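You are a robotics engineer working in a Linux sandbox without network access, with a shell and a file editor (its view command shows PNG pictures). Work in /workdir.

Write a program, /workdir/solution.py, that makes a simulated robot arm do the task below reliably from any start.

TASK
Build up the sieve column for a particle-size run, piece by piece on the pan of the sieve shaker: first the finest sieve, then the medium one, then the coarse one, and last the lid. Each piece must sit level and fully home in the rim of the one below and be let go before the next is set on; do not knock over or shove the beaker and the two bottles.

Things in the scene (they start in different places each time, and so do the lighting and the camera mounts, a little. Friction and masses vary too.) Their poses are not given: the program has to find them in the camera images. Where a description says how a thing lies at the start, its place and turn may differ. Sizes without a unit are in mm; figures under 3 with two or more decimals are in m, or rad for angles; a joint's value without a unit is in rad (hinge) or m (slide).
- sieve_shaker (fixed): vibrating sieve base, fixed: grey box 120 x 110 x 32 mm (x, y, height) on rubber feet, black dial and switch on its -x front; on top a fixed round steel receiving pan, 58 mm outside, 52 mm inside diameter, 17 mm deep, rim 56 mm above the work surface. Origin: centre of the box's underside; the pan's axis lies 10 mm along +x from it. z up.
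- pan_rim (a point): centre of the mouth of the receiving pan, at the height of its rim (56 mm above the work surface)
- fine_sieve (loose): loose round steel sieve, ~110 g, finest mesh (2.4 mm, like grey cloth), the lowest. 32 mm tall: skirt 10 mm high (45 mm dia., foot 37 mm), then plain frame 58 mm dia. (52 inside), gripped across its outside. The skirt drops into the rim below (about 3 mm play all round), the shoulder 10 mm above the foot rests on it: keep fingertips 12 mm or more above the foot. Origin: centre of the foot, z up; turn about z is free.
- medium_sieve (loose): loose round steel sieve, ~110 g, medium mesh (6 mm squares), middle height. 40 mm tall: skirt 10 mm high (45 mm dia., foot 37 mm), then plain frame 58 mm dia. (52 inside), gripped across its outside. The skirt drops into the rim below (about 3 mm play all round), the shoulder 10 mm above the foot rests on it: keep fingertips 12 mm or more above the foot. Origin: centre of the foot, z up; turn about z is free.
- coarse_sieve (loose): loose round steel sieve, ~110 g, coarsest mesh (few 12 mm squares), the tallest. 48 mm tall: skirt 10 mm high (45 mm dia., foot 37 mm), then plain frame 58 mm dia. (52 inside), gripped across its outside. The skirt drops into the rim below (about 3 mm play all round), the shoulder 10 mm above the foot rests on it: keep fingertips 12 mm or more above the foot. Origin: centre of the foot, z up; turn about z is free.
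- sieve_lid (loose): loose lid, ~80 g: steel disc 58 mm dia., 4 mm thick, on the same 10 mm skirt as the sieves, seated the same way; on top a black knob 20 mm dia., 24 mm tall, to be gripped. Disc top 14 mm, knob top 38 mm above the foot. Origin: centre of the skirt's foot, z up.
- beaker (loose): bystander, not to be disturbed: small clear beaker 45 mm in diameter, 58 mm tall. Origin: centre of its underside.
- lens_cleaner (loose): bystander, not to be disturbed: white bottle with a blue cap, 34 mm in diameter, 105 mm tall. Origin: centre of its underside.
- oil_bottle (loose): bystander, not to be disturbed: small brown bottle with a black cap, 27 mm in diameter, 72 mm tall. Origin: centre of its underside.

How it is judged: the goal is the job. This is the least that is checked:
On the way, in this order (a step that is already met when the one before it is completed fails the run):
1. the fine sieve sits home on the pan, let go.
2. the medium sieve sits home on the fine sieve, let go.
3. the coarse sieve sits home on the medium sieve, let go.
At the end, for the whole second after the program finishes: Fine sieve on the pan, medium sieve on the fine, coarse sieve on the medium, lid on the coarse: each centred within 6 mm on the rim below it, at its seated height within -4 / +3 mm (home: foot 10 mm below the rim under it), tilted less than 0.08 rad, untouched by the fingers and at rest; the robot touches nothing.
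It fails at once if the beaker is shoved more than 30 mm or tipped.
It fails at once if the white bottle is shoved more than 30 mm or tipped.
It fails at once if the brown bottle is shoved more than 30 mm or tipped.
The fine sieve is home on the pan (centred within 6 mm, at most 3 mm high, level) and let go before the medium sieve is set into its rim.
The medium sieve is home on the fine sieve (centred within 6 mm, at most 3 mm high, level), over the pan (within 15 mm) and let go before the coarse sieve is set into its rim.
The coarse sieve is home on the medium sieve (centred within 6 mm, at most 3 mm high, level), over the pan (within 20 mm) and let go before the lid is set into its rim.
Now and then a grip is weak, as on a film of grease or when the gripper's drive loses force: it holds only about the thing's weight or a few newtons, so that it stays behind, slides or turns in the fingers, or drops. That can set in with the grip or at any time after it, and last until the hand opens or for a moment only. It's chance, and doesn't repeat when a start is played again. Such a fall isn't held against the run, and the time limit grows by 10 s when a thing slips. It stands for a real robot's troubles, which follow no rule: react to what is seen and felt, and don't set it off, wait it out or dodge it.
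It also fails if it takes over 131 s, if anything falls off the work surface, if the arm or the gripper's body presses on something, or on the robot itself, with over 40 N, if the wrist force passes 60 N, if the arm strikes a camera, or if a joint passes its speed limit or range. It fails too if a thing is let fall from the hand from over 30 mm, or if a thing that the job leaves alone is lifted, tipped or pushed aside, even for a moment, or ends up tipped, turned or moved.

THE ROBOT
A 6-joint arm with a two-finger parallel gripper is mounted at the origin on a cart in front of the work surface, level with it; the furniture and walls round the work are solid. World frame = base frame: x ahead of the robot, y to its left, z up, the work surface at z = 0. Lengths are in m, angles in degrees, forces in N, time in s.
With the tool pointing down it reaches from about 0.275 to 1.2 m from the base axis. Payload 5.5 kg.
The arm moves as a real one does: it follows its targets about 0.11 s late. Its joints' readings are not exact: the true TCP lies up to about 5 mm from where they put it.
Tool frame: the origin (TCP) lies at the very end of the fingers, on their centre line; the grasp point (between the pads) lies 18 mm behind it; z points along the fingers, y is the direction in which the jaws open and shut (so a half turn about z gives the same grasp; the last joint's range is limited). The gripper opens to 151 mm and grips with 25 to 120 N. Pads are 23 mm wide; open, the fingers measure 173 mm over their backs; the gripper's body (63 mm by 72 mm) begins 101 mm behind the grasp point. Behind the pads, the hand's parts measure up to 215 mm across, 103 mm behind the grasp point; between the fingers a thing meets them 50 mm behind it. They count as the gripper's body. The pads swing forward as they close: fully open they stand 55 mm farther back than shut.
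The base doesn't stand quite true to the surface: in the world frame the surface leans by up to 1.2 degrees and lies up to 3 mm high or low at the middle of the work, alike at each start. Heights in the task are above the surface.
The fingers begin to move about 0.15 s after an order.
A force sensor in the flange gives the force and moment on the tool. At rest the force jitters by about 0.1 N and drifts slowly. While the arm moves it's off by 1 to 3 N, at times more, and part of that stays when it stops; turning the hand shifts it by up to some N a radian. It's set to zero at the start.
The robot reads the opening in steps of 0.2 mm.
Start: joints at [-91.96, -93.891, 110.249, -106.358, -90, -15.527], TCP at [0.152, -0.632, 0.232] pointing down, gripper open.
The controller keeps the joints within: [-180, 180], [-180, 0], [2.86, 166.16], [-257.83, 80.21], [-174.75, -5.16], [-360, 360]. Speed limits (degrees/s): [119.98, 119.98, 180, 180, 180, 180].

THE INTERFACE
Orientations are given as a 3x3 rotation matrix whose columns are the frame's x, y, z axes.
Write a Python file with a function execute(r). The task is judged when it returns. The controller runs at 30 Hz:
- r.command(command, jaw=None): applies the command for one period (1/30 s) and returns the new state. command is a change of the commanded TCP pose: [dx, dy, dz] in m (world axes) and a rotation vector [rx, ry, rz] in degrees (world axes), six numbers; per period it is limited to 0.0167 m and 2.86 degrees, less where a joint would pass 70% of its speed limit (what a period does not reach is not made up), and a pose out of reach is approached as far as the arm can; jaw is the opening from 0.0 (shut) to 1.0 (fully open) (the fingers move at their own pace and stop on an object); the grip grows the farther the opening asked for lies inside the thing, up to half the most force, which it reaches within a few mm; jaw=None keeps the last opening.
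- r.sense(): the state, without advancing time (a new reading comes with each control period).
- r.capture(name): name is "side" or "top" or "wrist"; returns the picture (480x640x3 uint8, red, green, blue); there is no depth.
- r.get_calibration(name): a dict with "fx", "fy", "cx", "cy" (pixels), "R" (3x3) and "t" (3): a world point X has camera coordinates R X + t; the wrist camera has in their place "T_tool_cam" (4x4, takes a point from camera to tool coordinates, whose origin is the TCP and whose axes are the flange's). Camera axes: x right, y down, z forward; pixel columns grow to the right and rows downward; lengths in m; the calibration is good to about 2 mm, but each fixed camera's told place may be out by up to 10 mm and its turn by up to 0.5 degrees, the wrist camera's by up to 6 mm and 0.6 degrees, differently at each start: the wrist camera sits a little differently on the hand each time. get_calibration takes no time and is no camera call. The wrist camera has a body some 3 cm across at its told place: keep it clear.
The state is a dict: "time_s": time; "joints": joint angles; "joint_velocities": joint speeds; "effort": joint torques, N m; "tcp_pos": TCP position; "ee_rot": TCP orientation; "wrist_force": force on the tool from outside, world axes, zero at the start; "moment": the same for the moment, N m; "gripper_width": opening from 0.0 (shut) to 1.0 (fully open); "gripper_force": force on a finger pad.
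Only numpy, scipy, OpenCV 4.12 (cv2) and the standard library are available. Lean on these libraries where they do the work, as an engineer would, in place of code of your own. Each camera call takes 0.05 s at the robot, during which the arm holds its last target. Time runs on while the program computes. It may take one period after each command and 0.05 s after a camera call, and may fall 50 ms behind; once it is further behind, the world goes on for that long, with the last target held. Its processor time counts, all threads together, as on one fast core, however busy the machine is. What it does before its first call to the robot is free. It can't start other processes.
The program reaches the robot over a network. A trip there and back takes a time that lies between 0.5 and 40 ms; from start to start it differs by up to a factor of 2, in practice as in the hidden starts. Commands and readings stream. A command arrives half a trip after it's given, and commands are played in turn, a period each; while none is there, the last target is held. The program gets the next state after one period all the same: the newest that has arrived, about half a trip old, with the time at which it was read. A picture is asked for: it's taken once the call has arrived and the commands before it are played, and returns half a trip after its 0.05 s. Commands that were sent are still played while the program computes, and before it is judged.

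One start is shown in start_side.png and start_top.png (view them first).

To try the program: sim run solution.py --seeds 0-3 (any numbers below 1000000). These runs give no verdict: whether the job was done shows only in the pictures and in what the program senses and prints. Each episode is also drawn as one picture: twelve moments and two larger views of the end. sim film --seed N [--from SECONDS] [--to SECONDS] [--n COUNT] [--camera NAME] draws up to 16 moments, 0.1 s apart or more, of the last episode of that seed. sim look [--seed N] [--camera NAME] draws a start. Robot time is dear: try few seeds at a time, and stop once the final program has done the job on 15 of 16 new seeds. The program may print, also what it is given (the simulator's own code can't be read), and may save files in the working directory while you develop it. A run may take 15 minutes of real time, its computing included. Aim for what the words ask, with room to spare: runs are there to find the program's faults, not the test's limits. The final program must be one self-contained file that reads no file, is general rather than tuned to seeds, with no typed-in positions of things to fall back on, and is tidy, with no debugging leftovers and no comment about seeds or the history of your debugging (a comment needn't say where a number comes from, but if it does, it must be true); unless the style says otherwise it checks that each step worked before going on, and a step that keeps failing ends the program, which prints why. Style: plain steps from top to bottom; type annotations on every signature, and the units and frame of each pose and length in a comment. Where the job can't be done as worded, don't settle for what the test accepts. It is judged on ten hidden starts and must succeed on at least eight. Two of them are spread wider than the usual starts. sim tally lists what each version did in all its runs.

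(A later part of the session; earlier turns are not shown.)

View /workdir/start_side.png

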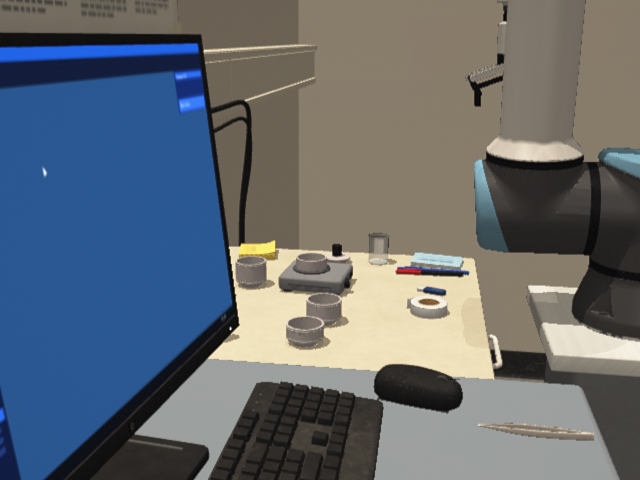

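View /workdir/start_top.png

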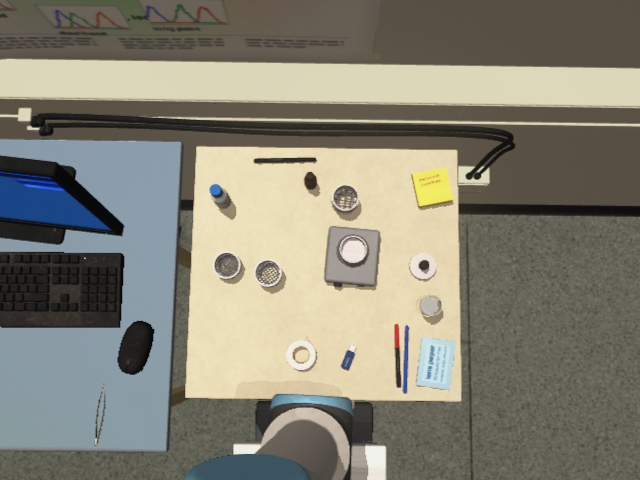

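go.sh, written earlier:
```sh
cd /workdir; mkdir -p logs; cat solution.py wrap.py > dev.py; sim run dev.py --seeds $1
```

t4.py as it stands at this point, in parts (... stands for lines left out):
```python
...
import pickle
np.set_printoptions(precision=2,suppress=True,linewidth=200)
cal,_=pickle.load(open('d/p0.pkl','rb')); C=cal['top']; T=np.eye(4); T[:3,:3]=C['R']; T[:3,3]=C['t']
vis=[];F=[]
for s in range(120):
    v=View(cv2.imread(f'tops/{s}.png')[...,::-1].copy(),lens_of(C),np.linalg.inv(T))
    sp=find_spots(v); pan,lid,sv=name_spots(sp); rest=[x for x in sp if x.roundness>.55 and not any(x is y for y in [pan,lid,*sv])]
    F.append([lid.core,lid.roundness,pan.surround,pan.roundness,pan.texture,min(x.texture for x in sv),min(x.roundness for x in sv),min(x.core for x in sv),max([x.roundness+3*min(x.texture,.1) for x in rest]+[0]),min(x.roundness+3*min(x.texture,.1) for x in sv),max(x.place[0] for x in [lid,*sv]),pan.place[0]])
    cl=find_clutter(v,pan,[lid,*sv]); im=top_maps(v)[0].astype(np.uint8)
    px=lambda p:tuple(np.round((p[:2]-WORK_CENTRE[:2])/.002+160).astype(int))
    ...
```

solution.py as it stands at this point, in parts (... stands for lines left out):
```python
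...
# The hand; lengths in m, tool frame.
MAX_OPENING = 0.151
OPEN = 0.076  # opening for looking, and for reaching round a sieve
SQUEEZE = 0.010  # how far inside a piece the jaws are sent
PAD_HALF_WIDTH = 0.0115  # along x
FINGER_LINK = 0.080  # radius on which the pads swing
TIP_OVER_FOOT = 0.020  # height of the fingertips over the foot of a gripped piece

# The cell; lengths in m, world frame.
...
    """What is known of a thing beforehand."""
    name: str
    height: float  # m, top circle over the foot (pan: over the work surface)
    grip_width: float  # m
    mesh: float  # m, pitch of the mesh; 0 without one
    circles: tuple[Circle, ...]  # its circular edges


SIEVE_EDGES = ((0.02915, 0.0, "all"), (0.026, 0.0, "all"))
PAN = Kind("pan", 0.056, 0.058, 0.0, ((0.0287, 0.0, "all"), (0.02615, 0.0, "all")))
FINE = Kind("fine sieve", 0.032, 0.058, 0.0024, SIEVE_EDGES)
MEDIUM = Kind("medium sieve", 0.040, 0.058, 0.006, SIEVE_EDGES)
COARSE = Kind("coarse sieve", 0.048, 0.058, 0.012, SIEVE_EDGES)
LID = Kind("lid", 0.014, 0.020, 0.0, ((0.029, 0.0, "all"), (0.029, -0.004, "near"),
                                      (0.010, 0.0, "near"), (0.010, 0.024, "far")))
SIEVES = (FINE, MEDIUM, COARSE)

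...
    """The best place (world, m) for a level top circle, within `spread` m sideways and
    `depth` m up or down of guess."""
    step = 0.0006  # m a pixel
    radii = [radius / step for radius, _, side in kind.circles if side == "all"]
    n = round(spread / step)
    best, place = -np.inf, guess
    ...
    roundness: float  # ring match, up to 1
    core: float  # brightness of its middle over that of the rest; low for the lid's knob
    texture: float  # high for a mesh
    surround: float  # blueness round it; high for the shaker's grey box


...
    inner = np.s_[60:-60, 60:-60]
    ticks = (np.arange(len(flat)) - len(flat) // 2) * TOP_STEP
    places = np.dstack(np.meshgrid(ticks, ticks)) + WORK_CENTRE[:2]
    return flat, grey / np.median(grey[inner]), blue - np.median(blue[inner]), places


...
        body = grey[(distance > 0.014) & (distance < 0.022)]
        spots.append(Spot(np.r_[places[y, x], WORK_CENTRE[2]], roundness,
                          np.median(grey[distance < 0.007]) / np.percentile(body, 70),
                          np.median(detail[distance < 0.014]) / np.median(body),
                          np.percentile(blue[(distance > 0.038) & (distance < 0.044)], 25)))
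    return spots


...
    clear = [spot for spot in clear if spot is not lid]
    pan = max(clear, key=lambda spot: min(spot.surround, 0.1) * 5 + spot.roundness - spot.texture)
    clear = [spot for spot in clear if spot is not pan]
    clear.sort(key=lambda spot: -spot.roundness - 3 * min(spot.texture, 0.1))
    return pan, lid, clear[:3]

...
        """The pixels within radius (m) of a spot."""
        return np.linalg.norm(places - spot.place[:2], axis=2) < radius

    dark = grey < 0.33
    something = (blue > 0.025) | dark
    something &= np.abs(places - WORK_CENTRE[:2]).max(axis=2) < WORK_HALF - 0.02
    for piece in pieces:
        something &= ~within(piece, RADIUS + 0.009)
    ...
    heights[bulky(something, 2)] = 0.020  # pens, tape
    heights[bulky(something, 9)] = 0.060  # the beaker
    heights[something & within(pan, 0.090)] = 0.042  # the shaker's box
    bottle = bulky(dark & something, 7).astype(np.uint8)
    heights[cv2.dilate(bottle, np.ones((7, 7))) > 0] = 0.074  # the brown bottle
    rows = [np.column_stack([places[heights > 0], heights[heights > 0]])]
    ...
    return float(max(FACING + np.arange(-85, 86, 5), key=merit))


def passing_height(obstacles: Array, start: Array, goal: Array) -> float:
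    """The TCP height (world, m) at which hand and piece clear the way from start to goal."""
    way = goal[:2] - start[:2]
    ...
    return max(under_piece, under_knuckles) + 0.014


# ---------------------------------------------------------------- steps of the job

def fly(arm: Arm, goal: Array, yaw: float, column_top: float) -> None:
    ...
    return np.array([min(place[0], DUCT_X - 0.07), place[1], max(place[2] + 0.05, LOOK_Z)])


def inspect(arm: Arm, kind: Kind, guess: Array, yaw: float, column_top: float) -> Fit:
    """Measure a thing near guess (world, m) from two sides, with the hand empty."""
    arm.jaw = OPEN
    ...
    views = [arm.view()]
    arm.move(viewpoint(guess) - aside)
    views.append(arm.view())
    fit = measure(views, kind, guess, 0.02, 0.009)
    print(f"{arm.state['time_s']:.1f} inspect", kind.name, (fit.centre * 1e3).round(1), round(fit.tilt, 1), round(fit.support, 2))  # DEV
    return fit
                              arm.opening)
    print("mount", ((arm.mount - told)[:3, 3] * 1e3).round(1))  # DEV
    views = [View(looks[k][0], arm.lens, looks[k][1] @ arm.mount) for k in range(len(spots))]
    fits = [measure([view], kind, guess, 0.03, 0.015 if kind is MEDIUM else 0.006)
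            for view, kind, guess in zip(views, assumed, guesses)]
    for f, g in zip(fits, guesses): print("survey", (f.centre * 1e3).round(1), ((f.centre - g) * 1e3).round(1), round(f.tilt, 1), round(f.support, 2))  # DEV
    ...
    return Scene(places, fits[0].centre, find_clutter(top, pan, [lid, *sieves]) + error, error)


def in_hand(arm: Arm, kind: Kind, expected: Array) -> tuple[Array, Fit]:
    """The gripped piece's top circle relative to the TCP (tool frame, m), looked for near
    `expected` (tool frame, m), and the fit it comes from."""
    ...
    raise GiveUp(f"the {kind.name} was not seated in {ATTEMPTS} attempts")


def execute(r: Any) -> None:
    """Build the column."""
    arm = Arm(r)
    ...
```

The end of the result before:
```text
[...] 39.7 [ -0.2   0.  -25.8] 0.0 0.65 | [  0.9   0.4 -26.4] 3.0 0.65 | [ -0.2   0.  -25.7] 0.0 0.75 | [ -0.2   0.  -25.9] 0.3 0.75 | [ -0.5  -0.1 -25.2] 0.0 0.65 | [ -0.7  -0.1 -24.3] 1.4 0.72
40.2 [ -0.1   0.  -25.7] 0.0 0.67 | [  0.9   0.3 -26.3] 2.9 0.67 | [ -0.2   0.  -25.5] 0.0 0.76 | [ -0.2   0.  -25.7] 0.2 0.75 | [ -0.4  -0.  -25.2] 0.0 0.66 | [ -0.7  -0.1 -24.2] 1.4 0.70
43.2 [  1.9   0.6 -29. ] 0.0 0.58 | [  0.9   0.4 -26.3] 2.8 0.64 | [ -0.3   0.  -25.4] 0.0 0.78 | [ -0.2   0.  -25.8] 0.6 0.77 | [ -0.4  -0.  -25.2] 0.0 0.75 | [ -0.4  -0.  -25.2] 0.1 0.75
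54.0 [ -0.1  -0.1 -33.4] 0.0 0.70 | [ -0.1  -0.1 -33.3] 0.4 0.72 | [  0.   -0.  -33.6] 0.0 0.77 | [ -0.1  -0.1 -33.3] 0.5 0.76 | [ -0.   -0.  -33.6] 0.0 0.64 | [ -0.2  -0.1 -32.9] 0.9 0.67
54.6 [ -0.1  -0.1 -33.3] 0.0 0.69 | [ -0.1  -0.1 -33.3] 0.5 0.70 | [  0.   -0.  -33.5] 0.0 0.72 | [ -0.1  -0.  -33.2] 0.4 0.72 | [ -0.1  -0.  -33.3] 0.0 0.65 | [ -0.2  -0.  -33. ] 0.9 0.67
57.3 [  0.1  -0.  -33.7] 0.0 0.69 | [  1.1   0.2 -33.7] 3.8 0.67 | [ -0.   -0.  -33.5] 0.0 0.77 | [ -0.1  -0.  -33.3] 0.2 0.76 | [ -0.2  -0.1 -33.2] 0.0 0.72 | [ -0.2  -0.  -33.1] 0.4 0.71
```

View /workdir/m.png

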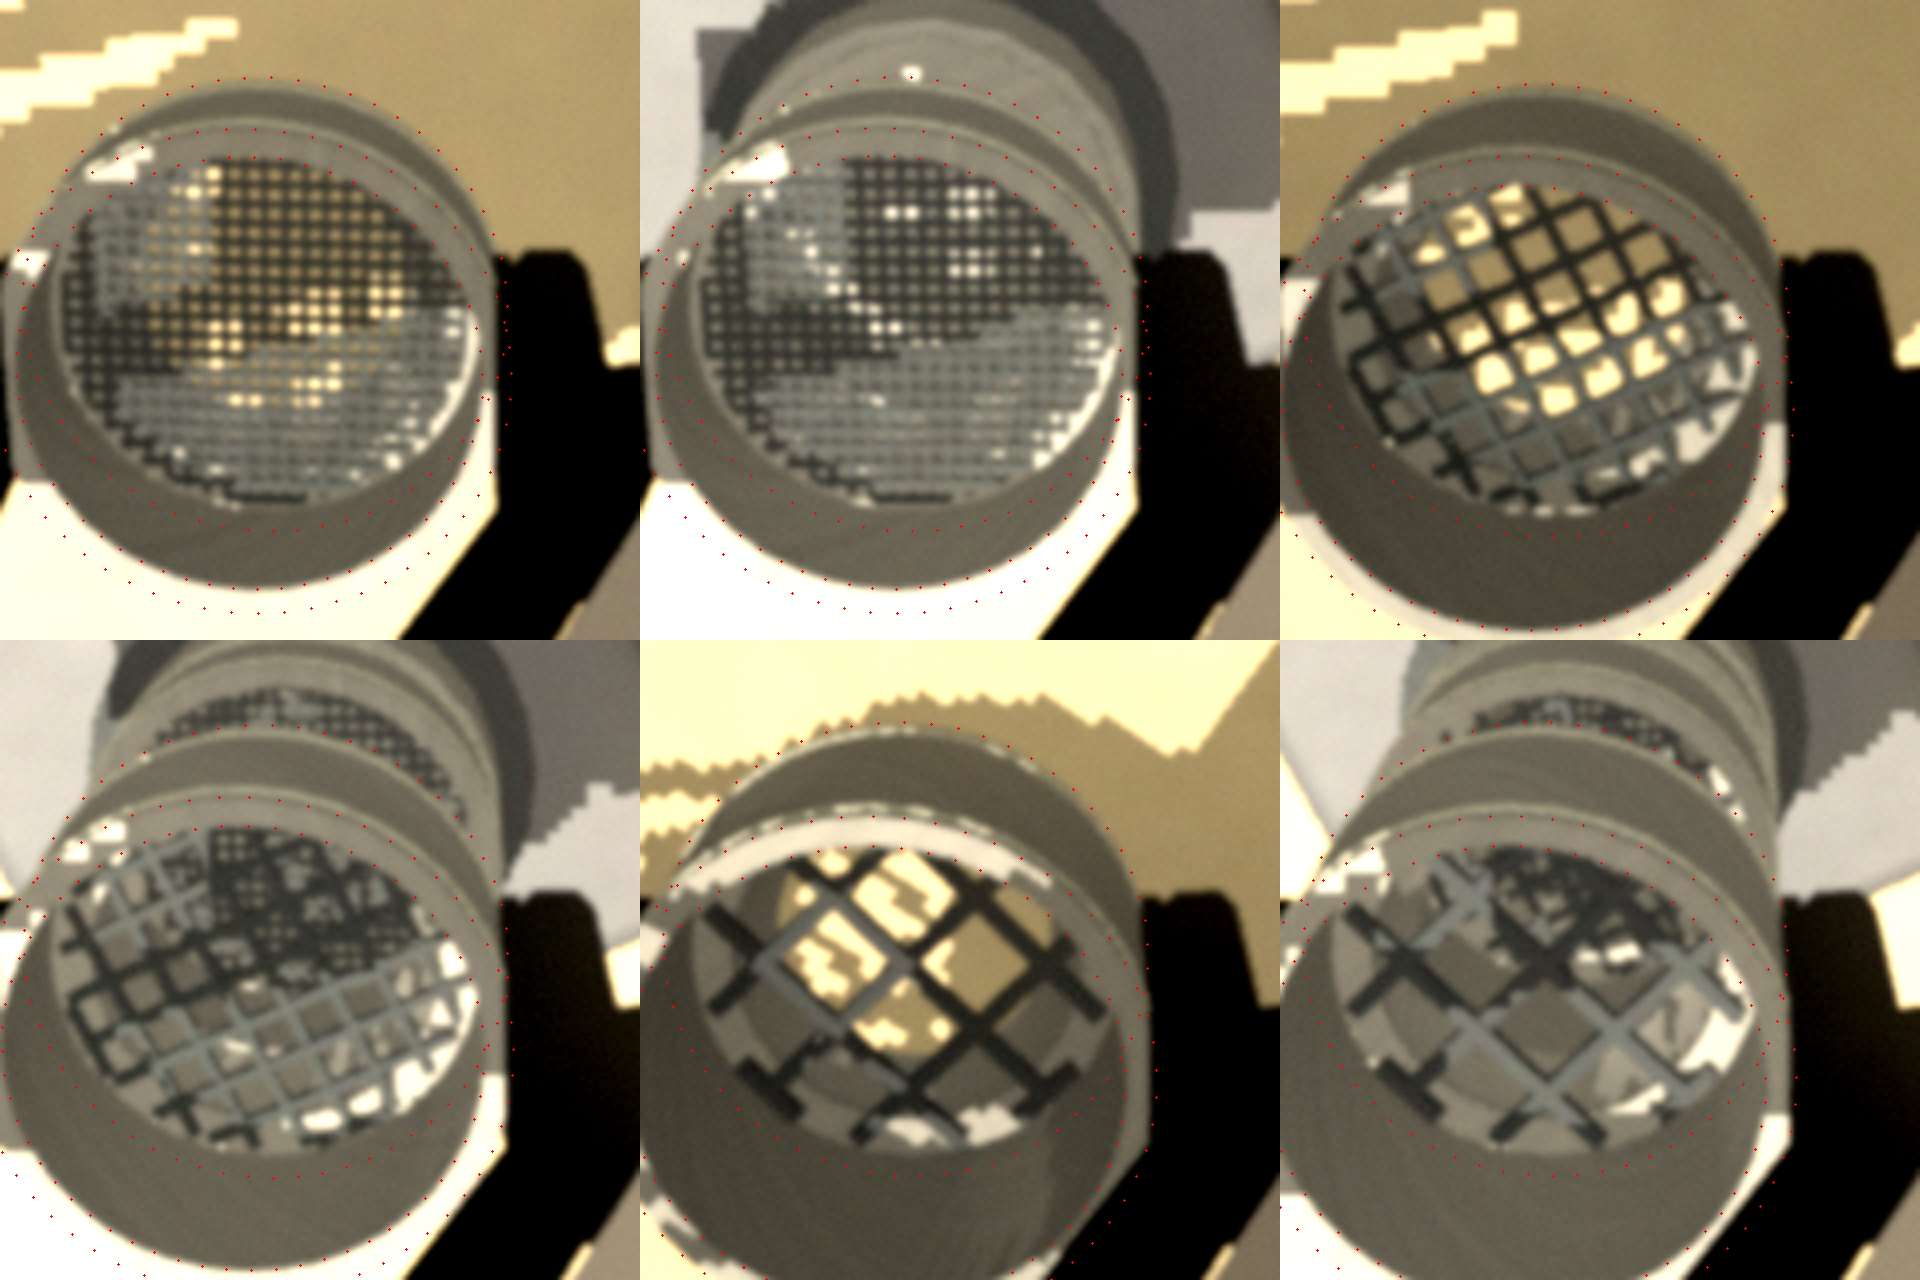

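```bash
cd /workdir; python3 - <<'E'
s=open('solution.py').read()
def rep(a,b):
    global s
    assert s.count(a)==1,(a,s.count(a)); s=s.replace(a,b)
rep('SIEVE_EDGES = ((0.02915, 0.0, "all"), (0.026, 0.0, "all"))','SIEVE_EDGES = ((0.02915, 0.0, "far"), (0.026, 0.0, "all"))  # a bead blurs the near outer edge')
rep('''radii = [radius / step for radius, _, side in kind.circles if side == "all"]''','''radii = [radius / step for radius, height, _ in kind.circles if height == 0 and radius > 0.02]''')
rep("SQUEEZE = 0.010","SQUEEZE = 0.012")
rep("TIP_OVER_FOOT = 0.020","TIP_OVER_FOOT = 0.019")
rep('''    grip_width: float  # m
''','''    length: float  # m, from the foot to the highest point
    grip_width: float  # m
''')
rep('"pan", 0.056,','"pan", 0.056, 0.056,');rep('0.032, 0.058','0.032, 0.032, 0.058');rep('0.040, 0.058','0.040, 0.040, 0.058');rep('0.048, 0.058','0.048, 0.048, 0.058')
rep('''LID = Kind("lid", 0.014, 0.020, 0.0, ((0.029, 0.0, "all"), (0.029, -0.004, "near"),
                                      (0.010, 0.0, "near"), (0.010, 0.024, "far")))''','''LID = Kind("lid", 0.014, 0.038, 0.020, 0.0, LID_EDGES)''')
rep('PAN = Kind("pan", 0.056, 0.056, 0.058, 0.0, ((0.0287, 0.0, "all"), (0.02615, 0.0, "all")))','''PAN_EDGES = ((0.0287, 0.0, "all"), (0.02615, 0.0, "all"))
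LID_EDGES = ((0.029, 0.0, "far"), (0.029, -0.004, "near"), (0.010, 0.0, "near"),
             (0.010, 0.024, "far"))
PAN = Kind("pan", 0.056, 0.056, 0.058, 0.0, PAN_EDGES)''')
# clutter
rep('''    return flat, grey / np.median(grey[inner]), blue - np.median(blue[inner]), places''','''    return flat, grey / np.median(grey[inner]), blue - np.median(blue[inner]), places''')
rep('''    dark = grey < 0.33
    something = (blue > 0.025) | dark
''','''    dark = (grey < 0.3) | ((grey < 0.5) & (blue < -0.22))  # black, or brown
    something = (blue > 0.05) | ((blue > 0.012) & (grey < 0.93)) | dark
''')
rep("bottle = bulky(dark & something, 7)","bottle = bulky(dark & something, 6)")
rep('''    clear.sort(key=lambda spot: -spot.roundness - 3 * min(spot.texture, 0.1))''','''    clear.sort(key=lambda spot: -spot.roundness - 5 * min(spot.texture, 0.07) - min(spot.lining, 0))''')
rep('''    surround: float''','''    lining: float  # least blueness just inside its rim; low for a tape roll's cardboard
    surround: float''')
rep('''np.median(body),
''','''np.median(body),
                          np.percentile(blue[(distance > 0.014) & (distance < 0.02)], 25),
''')
i=s.index("def passing_height"); j=s.index("# ---------------------------------------------------------------- steps of the job")
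s=s[:i]+'''def passing_height(obstacles: Array, kind: Kind, start: Array, goal: Array) -> float:
    """The TCP height (world, m) at which the hand clears the way from start to goal (world,
    m), and so does the piece, even if it slides down to the very fingertips."""
    way = goal[:2] - start[:2]
    offsets = obstacles[:, :2] - start[:2]
    share = np.clip(offsets @ way / max(way @ way, 1e-9), 0, 1)
    distance = np.linalg.norm(offsets - share[:, None] * way, axis=1)
    under_piece = obstacles[distance < 0.055, 2].max(initial=0) + kind.length
    under_knuckles = obstacles[distance < 0.100, 2].max(initial=0) - 0.015
    return max(under_piece - pad_retreat(kind.grip_width) + 0.002, under_knuckles)


'''+s[j:]
rep("fit = measure(views, kind, guess, 0.02, 0.009)","fit = measure(views, kind, guess, spread, 0.009, level=False)")
rep("yaw: float, column_top: float) -> Fit:","yaw: float, column_top: float,\n            spread: float = 0.012) -> Fit:")
rep("0.015 if kind is MEDIUM else 0.006)","0.015 if kind is MEDIUM else 0.009, level=True)")
i=s.index("def in_hand"); j=s.index("def execute")
s=s[:i]+'''def in_hand(arm: Arm, kind: Kind, expected: Array, depth: float = 0.006) -> tuple[Array, Fit]:
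    """The gripped piece's top circle relative to the TCP (tool frame, m) and the fit it comes
    from, looked for within `depth` m up or down of `expected` (tool frame, m)."""
    view = arm.view()
    tcp = arm.state["tcp_pos"]
    fit = measure([view], kind, tcp + arm.rotation.apply(expected), 0.006, depth, level=False)
    offset = arm.rotation.inv().apply(fit.centre - tcp)
    print(f"{arm.state['time_s']:.1f} hand", (offset * 1e3).round(1), (expected * 1e3).round(1), round(fit.tilt, 1), round(fit.support, 2), round(arm.opening * 1e3, 1), round(arm.state["gripper_force"], 1))  # DEV
    return offset, fit


def find_in_hand(arm: Arm, kind: Kind, held: Array) -> tuple[Array, Fit]:
    """As in_hand, for a piece that was at `held` (tool frame, m) and may have slid since."""
    slack = (kind.length - TIP_OVER_FOOT) / 2  # m
    return in_hand(arm, kind, held + slack * UP, slack + 0.003)


def check_grip(arm: Arm) -> None:
    """Raise Retry once the jaws have closed on nothing."""
    if arm.opening < arm.jaw + 0.002:
        raise Retry("it is not between the fingers")


def pick(arm: Arm, scene: Scene, kind: Kind, liked_yaw: float) -> Array:
    """Grip a piece and lift it just clear. Returns its place in the hand (tool frame, m)."""
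    guess = scene.places[kind]
    tips = guess + (TIP_OVER_FOOT - kind.height) * UP
    yaw = free_yaw(scene.obstacles(kind), tips, viewpoint(guess)[2], liked_yaw)
    print("yaw", yaw)  # DEV
    fit = inspect(arm, kind, guess, yaw, scene.column[2], 0.03)
    if fit.support < 0.4:
        raise GiveUp("it is not where it was")
    scene.places[kind] = fit.centre

    grip = fit.centre + (TIP_OVER_FOOT - kind.height - pad_retreat(kind.grip_width)) * UP
    arm.jaw = kind.grip_width + 0.018
    arm.move(np.r_[grip[:2], arm.position[2]])
    arm.move(grip, speed=0.15)
    arm.wait(0.1)
    arm.set_jaw(kind.grip_width - SQUEEZE)
    check_grip(arm)
    arm.move(grip + 0.008 * UP)
    expected = arm.rotation.inv().apply(fit.centre - grip)
    held, fit = in_hand(arm, kind, expected, 0.009)
    if fit.support < 0.4 or abs(held[2] - expected[2]) > 0.003 or arm.state["gripper_force"] < 25:
        arm.lower_to_contact(grip[2], 0.001)
        raise Retry("the grip did not hold as it was lifted")
    return held


def carry(arm: Arm, scene: Scene, kind: Kind, held: Array, goal: Array, yaw: float) -> None:
    """Carry the gripped piece (at `held`; tool frame, m) to above goal (world, m)."""
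    rotation = pointing_down(yaw)
    height = passing_height(scene.obstacles(kind), kind, arm.position, goal)
    try:
        arm.move_to_height(height, 0.2, lambda: check_grip(arm))
        arm.move(np.r_[(goal - rotation.apply(held))[:2], height], rotation, 0.25,
                 lambda: check_grip(arm))
    except Retry:
        scene.places[kind] = np.r_[arm.state["tcp_pos"][:2], kind.height]
        raise


def seat(arm: Arm, scene: Scene, kind: Kind, held: Array) -> None:
    """Lower the gripped piece (at `held`; tool frame, m) into the rim under it."""
    seated = scene.column + (kind.height - SKIRT) * UP  # its top circle; world, m
    scene.places[kind] = seated
    held, fit = find_in_hand(arm, kind, held)
    check_grip(arm)
    home = seated - arm.rotation.apply(held)  # TCP; world, m
    arm.move(home + (SKIRT + 0.002) * UP, speed=0.08, watch=lambda: check_grip(arm))
    force = arm.lower_to_contact(home[2], 0.004)
    print(f"{arm.state['time_s']:.1f} contact", None if force is None else force.round(1), round((arm.position[2] - home[2]) * 1e3, 1))  # DEV


def let_go(arm: Arm, kind: Kind) -> None:
    """Open the jaws and rise clear of the piece."""
    arm.set_jaw(kind.grip_width + 0.018)
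    if arm.opening < kind.grip_width + 0.010:
        raise GiveUp("the jaws do not open")
    arm.move_to_height(max(arm.position[2] + 0.05, LOOK_Z))


def stack(arm: Arm, scene: Scene, kind: Kind, yaw: float) -> None:
    """Set one piece on the column and see that it is home."""
    for _ in range(ATTEMPTS):
        seated = scene.column + (kind.height - SKIRT) * UP
        try:
            held = pick(arm, scene, kind, yaw)
            carry(arm, scene, kind, held, seated, yaw)
            seat(arm, scene, kind, held)
        except Retry as trouble:
            print(f"{arm.state['time_s']:.1f} {kind.name}: {trouble}")
        let_go(arm, kind)
        if np.linalg.norm((scene.places[kind] - seated)[:2]) < 0.02:
            fit = inspect(arm, kind, seated, yaw, seated[2] + kind.length - kind.height)
            error = fit.centre - seated
            print("seat error", (error * 1e3).round(1))  # DEV
            if fit.support > 0.4 and np.linalg.norm(error[:2]) < 0.005 and abs(error[2]) < 0.004:
                scene.column = fit.centre
                del scene.places[kind]
                return
    raise GiveUp(f"the {kind.name} was not seated in {ATTEMPTS} attempts")


'''+s[j:]
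open('solution.py','w').write(s)
E
sed -i 's/max(\[x.roundness+3\*min(x.texture,.1) for x in rest\]+\[0\]),min(x.roundness+3\*min(x.texture,.1) for x in sv)/max([q(x) for x in rest]+[0]),min(q(x) for x in sv)-max([q(x) for x in rest]+[0])/; s/^vis=\[\];F=\[\]/vis=[];F=[];q=lambda x:x.roundness+5*min(x.texture,.07)+min(x.lining,0)/' t4.py; python3 t4.py; bash go.sh 0-3
```

View /workdir/m.png

```text
[[ 11.8  67.    2.7  82.5   0.    4.1  75.1  72.5  78.1   3.9  52.4  39.2]
 [ 13.3  69.    8.3  84.1   0.1   6.2  75.7  84.3  78.8   6.3  56.1  41.9]
 [ 22.1  82.9  14.9  88.5   0.6  11.8  84.9  97.   94.3  24.   64.4  53.3]
 [ 37.5  93.4  19.6  96.8   2.7  18.2  88.3 103.6 110.3  38.8  71.   66.9]
 [ 50.5  95.2  20.5  98.3   4.   20.   90.  104.9 112.6  41.6  72.4  68. ]]
seed 0: ran (91.17 s, 2.02 s of it while the program computed)
  peaks (forces smoothed over 0.04 s; joint_speed as a share of its limit): {'wrist_N': 32.64, 'joint_speed': 0.52}
  printed:
    log 33704
    mount [ 2.4 -0.2  2.7]
    survey [ 562.6 -136.4   65.7] [-8.3 -6.5  9.7] 0.0 0.53
    survey [ 463.9 -239.8    0.6] [ -2.7  -7.3 -13.4] 0.0 0.71
    survey [587.3 139.4  45.9] [-3.4 -3.4  5.9] 0.0 0.65
    survey [430.2 156.7  30.2] [-1.7 -7.9 -9.8] 0.0 0.7
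    survey [542.8  56.7  37. ] [-2.3 -2.7 -3. ] 0.0 0.72
    [[0.10000000149011612, 2.9000000953674316, 8.600000381469727], [1.2000000476837158, 0.6000000238418579, 2.200000047683716], [0.20000000298023224, 4.699999809265137, 1.7000000476837158]]
    10.2 inspect pan [ 567.3 -136.5   52.5] 0.9 0.75
    yaw 180.0
    13.0 inspect fine sieve [429.8 156.9  31.8] 1.2 0.8
    15.7 hand [  0.9  -0.  -18.5] [  0.    0.  -18.6] 0.3 0.72 54.7 63.3
    18.6 hand [  1.1  -0.  -18.7] [  0.9  -0.  -12. ] 0.3 0.73 54.7 63.3
    21.6 contact [-0.6  0.4  3.6] 0.1
    24.0 inspect fine sieve [ 567.5 -137.4   74.7] 0.9 0.74
    seat error [ 0.2 -0.9  0.2]
    fine sieve: home
    yaw 195.0
    26.1 inspect medium sieve [542.6  56.9  38.3] 0.8 0.74
    29.0 hand [  0.3  -0.1 -26.2] [ -0.    0.  -26.6] 0.5 0.72 55.8 63.3
    31.3 hand [  0.2  -0.1 -26.3] [  0.3  -0.1 -15.7] 0.5 0.76 55.8 63.3
    34.4 contact [-0.4  0.4  3.5] -0.2
    36.9 inspect medium sieve [ 567.6 -138.2  104.8] 1.1 0.68
    seat error [ 0.2 -0.8  0.1]
    medium sieve: home
    yaw 180.0
    39.4 inspect coarse sieve [587.2 139.4  46.7] 1.1 0.77
    42.2 hand [  0.7   0.1 -34.9] [  0.    0.  -34.6] 0.7 0.76 55.5 63.2
    45.4 hand [  0.7   0.1 -34.7] [  0.7   0.1 -20.4] 0.5 0.78 55.5 63.2
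    48.6 contact [-0.5  0.2  3.3] 0.0
    51.2 inspect coarse sieve [ 567.9 -139.3  142.8] 1.3 0.69
    seat error [ 0.3 -1.  -0. ]
    coarse sieve: home
    yaw 200.0
    53.6 inspect lid [ 463.1 -238.6    5.5] 1.8 0.77
    56.7 hand [-0.1 -0.2 10.6] [-0.  -0.   4.3] 1.4 0.43 18.8 11.4
    58.3 lid: the grip did not hold as it was lifted
    yaw 200.0
    61.8 inspect lid [ 464.1 -240.6    5.8] 2.0 0.73
    64.6 hand [0.4 0.2 4. ] [-0.  -0.   4.3] 1.6 0.38 15.9 65.9
    66.2 lid: the grip did not hold as it was lifted
    yaw 200.0
    69.6 inspect lid [ 464.8 -242.1    5.6] 2.1 0.78
    72.5 hand [ 0.3 -0.   4.3] [-0.  -0.   4.3] 1.4 0.39 15.9 61.9
    73.9 lid: the grip did not hold as it was lifted
    yaw 200.0
    77.4 inspect lid [ 465.4 -244.     5.5] 1.9 0.73
    80.2 hand [ 0.3 -0.2  9.6] [-0.  -0.   4.3] 1.3 0.42 18.6 16.2
    80.8 lid: the grip did not hold as it was lifted
    yaw 200.0
    84.3 inspect lid [ 465.9 -245.9    5.7] 1.9 0.72
    87.1 hand [0.2 0.1 4.3] [-0.  -0.   4.3] 1.5 0.37 15.9 65.8
    88.6 lid: the grip did not hold as it was lifted
    Stopped: the lid was not seated in 5 attempts
seed 1: ran (68.04 s, 2.03 s of it while the program computed)
  peaks (forces smoothed over 0.04 s; joint_speed as a share of its limit): {'wrist_N': 22.62, 'joint_speed': 0.52}
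  printed:
    log 56470
    mount [1.7 5.2 1.5]
    survey [442.2 127.5  55.4] [  8.7 -15.   -0.6] 0.0 0.84
    survey [555.9 -24.9   4.3] [ 12.4 -17.2  -9.7] 0.0 0.79
    survey [531.2 212.7  31.2] [ 14.  -11.3  -8.8] 0.0 0.9
    survey [682.1  75.9  45.2] [ 12.1 -17.1   5.2] 0.0 0.88
    survey [ 527.4 -181.8   57.2] [  0.3 -16.8  17.2] 0.0 0.55
    [[0.5, 0.4000000059604645, 2.5], [0.10000000149011612, 2.200000047683716, 3.5999999046325684], [0.20000000298023224, 3.0999999046325684, 1.2000000476837158]]
    10.0 inspect pan [442.  127.4  55.5] 0.4 0.79
    yaw 180.0
    11.9 inspect fine sieve [530.7 212.9  31.9] 0.4 0.89
    14.7 hand [  0.7  -0.1 -18.3] [  0.    0.  -18.6] 0.3 0.72 54.2 63.2
    16.4 hand [  0.7  -0.  -18.3] [  0.7  -0.1 -11.8] 0.1 0.74 54.2 63.2
    19.1 contact [-0.9 -0.2  3.2] 0.7
    21.6 inspect fine sieve [442.3 127.   78.5] 0.6 0.8
    seat error [ 0.3 -0.4  1. ]
    fine sieve: home
    yaw 215.0
    23.9 inspect medium sieve [681.9  76.5  45.3] 0.2 0.81
    26.6 hand [  0.2   0.  -27. ] [ -0.    0.  -26.6] 0.4 0.72 56.0 63.4
    29.2 hand [  0.4  -0.  -27.4] [  0.2   0.  -16.5] 0.6 0.8 56.0 63.4
    30.7 contact [-1.1  0.1  6.4] 8.5
    33.2 inspect medium sieve [443.1 126.5 116.4] 0.6 0.69
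    seat error [ 0.8 -0.5  7.9]
    yaw 180.0
    34.6 inspect medium sieve [443.1 126.5 116.5] 0.7 0.7
    36.9 hand [  0.6   0.  -26.4] [  0.    0.  -26.6] 0.6 0.78 56.0 63.4
    37.6 hand [  0.6   0.  -26.4] [  0.6   0.  -15.9] 0.6 0.77 56.0 63.4
    39.1 contact [-0.8  0.4  5.9] 8.4
    41.6 inspect medium sieve [442.9 126.5 116.5] 0.8 0.7
    seat error [ 0.6 -0.6  8. ]
    yaw 180.0
    43.0 inspect medium sieve [442.9 126.5 116.5] 0.6 0.69
    45.3 hand [  0.5   0.  -26.4] [  0.    0.  -26.6] 0.6 0.75 56.0 63.4
    46.0 hand [  0.6  -0.  -26.5] [  0.5   0.  -15.9] 0.6 0.78 56.0 63.4
    47.4 contact [-0.9 -0.2  5.8] 8.4
    49.9 inspect medium sieve [442.9 126.5 116.3] 0.5 0.7
    seat error [ 0.6 -0.6  7.8]
    yaw 180.0
    51.3 inspect medium sieve [442.9 126.5 116.4] 0.7 0.7
    53.6 hand [  0.6   0.  -26.5] [  0.    0.  -26.6] 0.6 0.78 56.0 63.4
    54.4 hand [  0.6  -0.  -26.5] [  0.6   0.  -16. ] 0.5 0.76 56.0 63.4
    55.8 contact [-1.2 -0.1  5.8] 8.4
    58.3 inspect medium sieve [442.9 126.5 116.3] 0.4 0.71
    seat error [ 0.6 -0.5  7.7]
    yaw 180.0
    59.6 inspect medium sieve [442.9 126.5 116.4] 0.6 0.69
    62.0 hand [  0.6   0.  -26.6] [  0.    0.  -26.6] 0.7 0.78 56.0 63.4
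    62.7 hand [  0.6  -0.  -26.6] [  0.6   0.  -16.1] 0.6 0.77 56.0 63.4
    64.2 contact [-1.   0.3  6.5] 8.5
    66.6 inspect medium sieve [442.9 126.5 116.3] 0.6 0.69
    seat error [ 0.6 -0.6  7.8]
    Stopped: the medium sieve was not seated in 5 attempts
seed 2: ran (68.82 s, 1.8 s of it while the program computed)
  peaks (forces smoothed over 0.04 s; joint_speed as a share of its limit): {'wrist_N': 15.19, 'joint_speed': 0.53}
  printed:
    log 78208
    mount [ 3.8 -0.5 -0.3]
    survey [541.1 151.4  55.3] [-4.  -4.7 -0.7] 0.0 0.88
    survey [472.7  53.7  10.9] [-6.2 -7.5 -3.1] 0.0 0.7
    survey [ 516.6 -208.3   26.2] [ -4.5  -5.5 -13.8] 0.0 0.76
    survey [558.1  -5.9  36.7] [-4.7 -5.6 -3.3] 0.0 0.84
    survey [656.6  12.4  43.8] [-5.4 -5.2  3.8] 0.0 0.84
    [[0.800000011920929, 0.6000000238418579, 0.800000011920929], [0.20000000298023224, 7.0, 1.5], [0.20000000298023224, 4.5, 4.0]]
    9.2 inspect pan [537.6 149.9  62.7] 11.5 0.53
    yaw 180.0
    11.8 inspect fine sieve [ 516.  -208.3   28.4] 2.0 0.77
    14.6 hand [ -0.3  -0.2 -17.5] [  0.    0.  -18.6] 0.5 0.72 54.2 63.3
    17.8 hand [ -0.4  -0.2 -17.5] [ -0.3  -0.2 -11. ] 0.5 0.74 54.2 63.3
    21.7 contact None -4.1
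    24.1 inspect fine sieve [539.8 150.2  77.4] 0.6 0.77
    seat error [ 2.3  0.3 -7.3]
    yaw 180.0
    25.4 inspect fine sieve [539.8 150.2  77.6] 0.6 0.76
    27.8 hand [  0.3  -0.2 -17.9] [  0.    0.  -18.6] 0.7 0.74 54.2 63.3
    28.6 hand [  0.2  -0.2 -17.8] [  0.3  -0.2 -11.4] 0.3 0.71 54.2 63.3
    32.5 contact None -4.1
    35.0 inspect fine sieve [539.6 150.2  77.5] 0.7 0.78
    seat error [ 2.   0.3 -7.2]
    yaw 180.0
    36.3 inspect fine sieve [539.6 150.2  77.6] 0.7 0.77
    38.7 hand [  0.2  -0.2 -17.8] [  0.    0.  -18.6] 0.5 0.71 54.2 63.3
    39.4 hand [  0.2  -0.2 -17.7] [  0.2  -0.2 -11.3] 0.2 0.71 54.2 63.3
    43.3 contact None -4.1
    45.7 inspect fine sieve [540.1 150.3  77.5] 0.9 0.75
    seat error [ 2.5  0.4 -7.2]
    yaw 180.0
    47.0 inspect fine sieve [540.1 150.3  77.6] 0.8 0.75
    49.4 hand [  0.3  -0.2 -18. ] [  0.    0.  -18.6] 0.7 0.7 54.2 63.3
    50.2 hand [  0.2  -0.2 -17.8] [  0.3  -0.2 -11.5] 0.4 0.73 54.2 63.3
    54.1 contact None -4.1
    56.6 inspect fine sieve [540.  150.3  77.4] 0.6 0.77
    seat error [ 2.4  0.4 -7.3]
    yaw 180.0
    57.9 inspect fine sieve [539.9 150.3  77.6] 0.8 0.77
    60.4 hand [  0.3  -0.2 -18. ] [  0.    0.  -18.6] 0.7 0.74 54.2 63.3
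    61.1 hand [  0.2  -0.2 -17.8] [  0.3  -0.2 -11.5] 0.3 0.72 54.2 63.3
    65.0 contact None -4.1
    67.4 inspect fine sieve [539.8 150.2  77.5] 0.6 0.77
    seat error [ 2.2  0.4 -7.2]
    Stopped: the fine sieve was not seated in 5 attempts
seed 3: ran (67.83 s, 1.72 s of it while the program computed)
  peaks (forces smoothed over 0.04 s; joint_speed as a share of its limit): {'wrist_N': 17.03, 'joint_speed': 0.53}
  printed:
    log 26825
    mount [-1.1  1.1  3.3]
    survey [590.8  88.7  68.2] [ 4.2  7.1 12.2] 0.0 0.66
    survey [416.6 190.4  10.1] [ 4.6  3.7 -3.9] 0.0 0.83
    survey [ 605.2 -108.    27.1] [  0.7   3.5 -12.9] 0.0 0.93
    survey [ 490.6 -165.6   36.4] [-0.8  5.5 -3.6] 0.0 0.81
    survey [492.7 -63.3  45.2] [3.2 2.6 5.2] 0.0 0.87
    [[1.7999999523162842, 0.20000000298023224, 0.4000000059604645], [0.20000000298023224, 6.900000095367432, 0.5], [0.20000000298023224, 5.0, 7.099999904632568]]
    9.9 inspect pan [591.9  89.4  65.5] 3.6 0.43
    yaw 180.0
    11.8 inspect fine sieve [ 604.7 -108.    28.8] 0.8 0.75
    14.6 hand [  0.5  -0.  -17.6] [ -0.    0.  -18.6] 0.3 0.84 55.8 63.5
    16.7 hand [  0.5  -0.  -17.4] [  0.5  -0.  -11.1] 0.5 0.84 55.8 63.5
    20.6 contact None -4.1
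    23.1 inspect fine sieve [596.1  88.7  76.5] 0.8 0.69
    seat error [  4.2  -0.7 -11. ]
    yaw 180.0
    24.4 inspect fine sieve [596.1  88.7  76.5] 0.8 0.69
    26.8 hand [  0.7   0.  -18.3] [ -0.    0.  -18.6] 0.7 0.83 55.8 63.5
    27.5 hand [  0.7  -0.  -18.1] [  0.7   0.  -11.8] 0.6 0.84 55.8 63.5
    31.4 contact None -4.1
    33.9 inspect fine sieve [596.   88.7  76.4] 1.0 0.68
    seat error [  4.1  -0.7 -11.1]
    yaw 180.0
    35.1 inspect fine sieve [596.   88.7  76.5] 0.9 0.69
    37.6 hand [  0.7  -0.  -18.3] [ -0.    0.  -18.6] 0.7 0.81 55.8 63.5
    38.4 hand [  0.7  -0.  -18.2] [  0.7  -0.  -11.8] 0.6 0.84 55.8 63.5
    42.3 contact None -4.1
    44.7 inspect fine sieve [595.9  88.7  76.5] 1.1 0.69
    seat error [  4.   -0.7 -11. ]
    yaw 180.0
    46.0 inspect fine sieve [595.9  88.7  76.5] 1.1 0.69
    48.5 hand [  0.8   0.  -18.4] [ -0.    0.  -18.6] 0.9 0.83 55.8 63.5
    49.2 hand [  0.6  -0.  -18. ] [  0.8   0.  -11.9] 0.7 0.84 55.8 63.5
    53.2 contact None -4.1
    55.6 inspect fine sieve [595.9  88.7  76.6] 1.0 0.7
    seat error [  4.1  -0.7 -10.9]
    yaw 180.0
    56.9 inspect fine sieve [596.   88.7  76.6] 1.0 0.7
    59.3 hand [  0.8   0.1 -18.5] [ -0.    0.  -18.6] 1.0 0.83 55.8 63.5
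    60.1 hand [  0.7   0.  -18.2] [  0.8   0.1 -12. ] 0.9 0.84 55.8 63.5
    64.0 contact None -4.1
    66.4 inspect fine sieve [595.8  88.7  76.5] 1.1 0.71
    seat error [  3.9  -0.7 -11. ]
    Stopped: the fine sieve was not seated in 5 attempts
seed 0 drawn, picture: /workdir/pics/film_9_0.png
seed 1 drawn, picture: /workdir/pics/film_9_1.png
seed 2 drawn, picture: /workdir/pics/film_9_2.png
seed 3 drawn, picture: /workdir/pics/film_9_3.png
4 run
```

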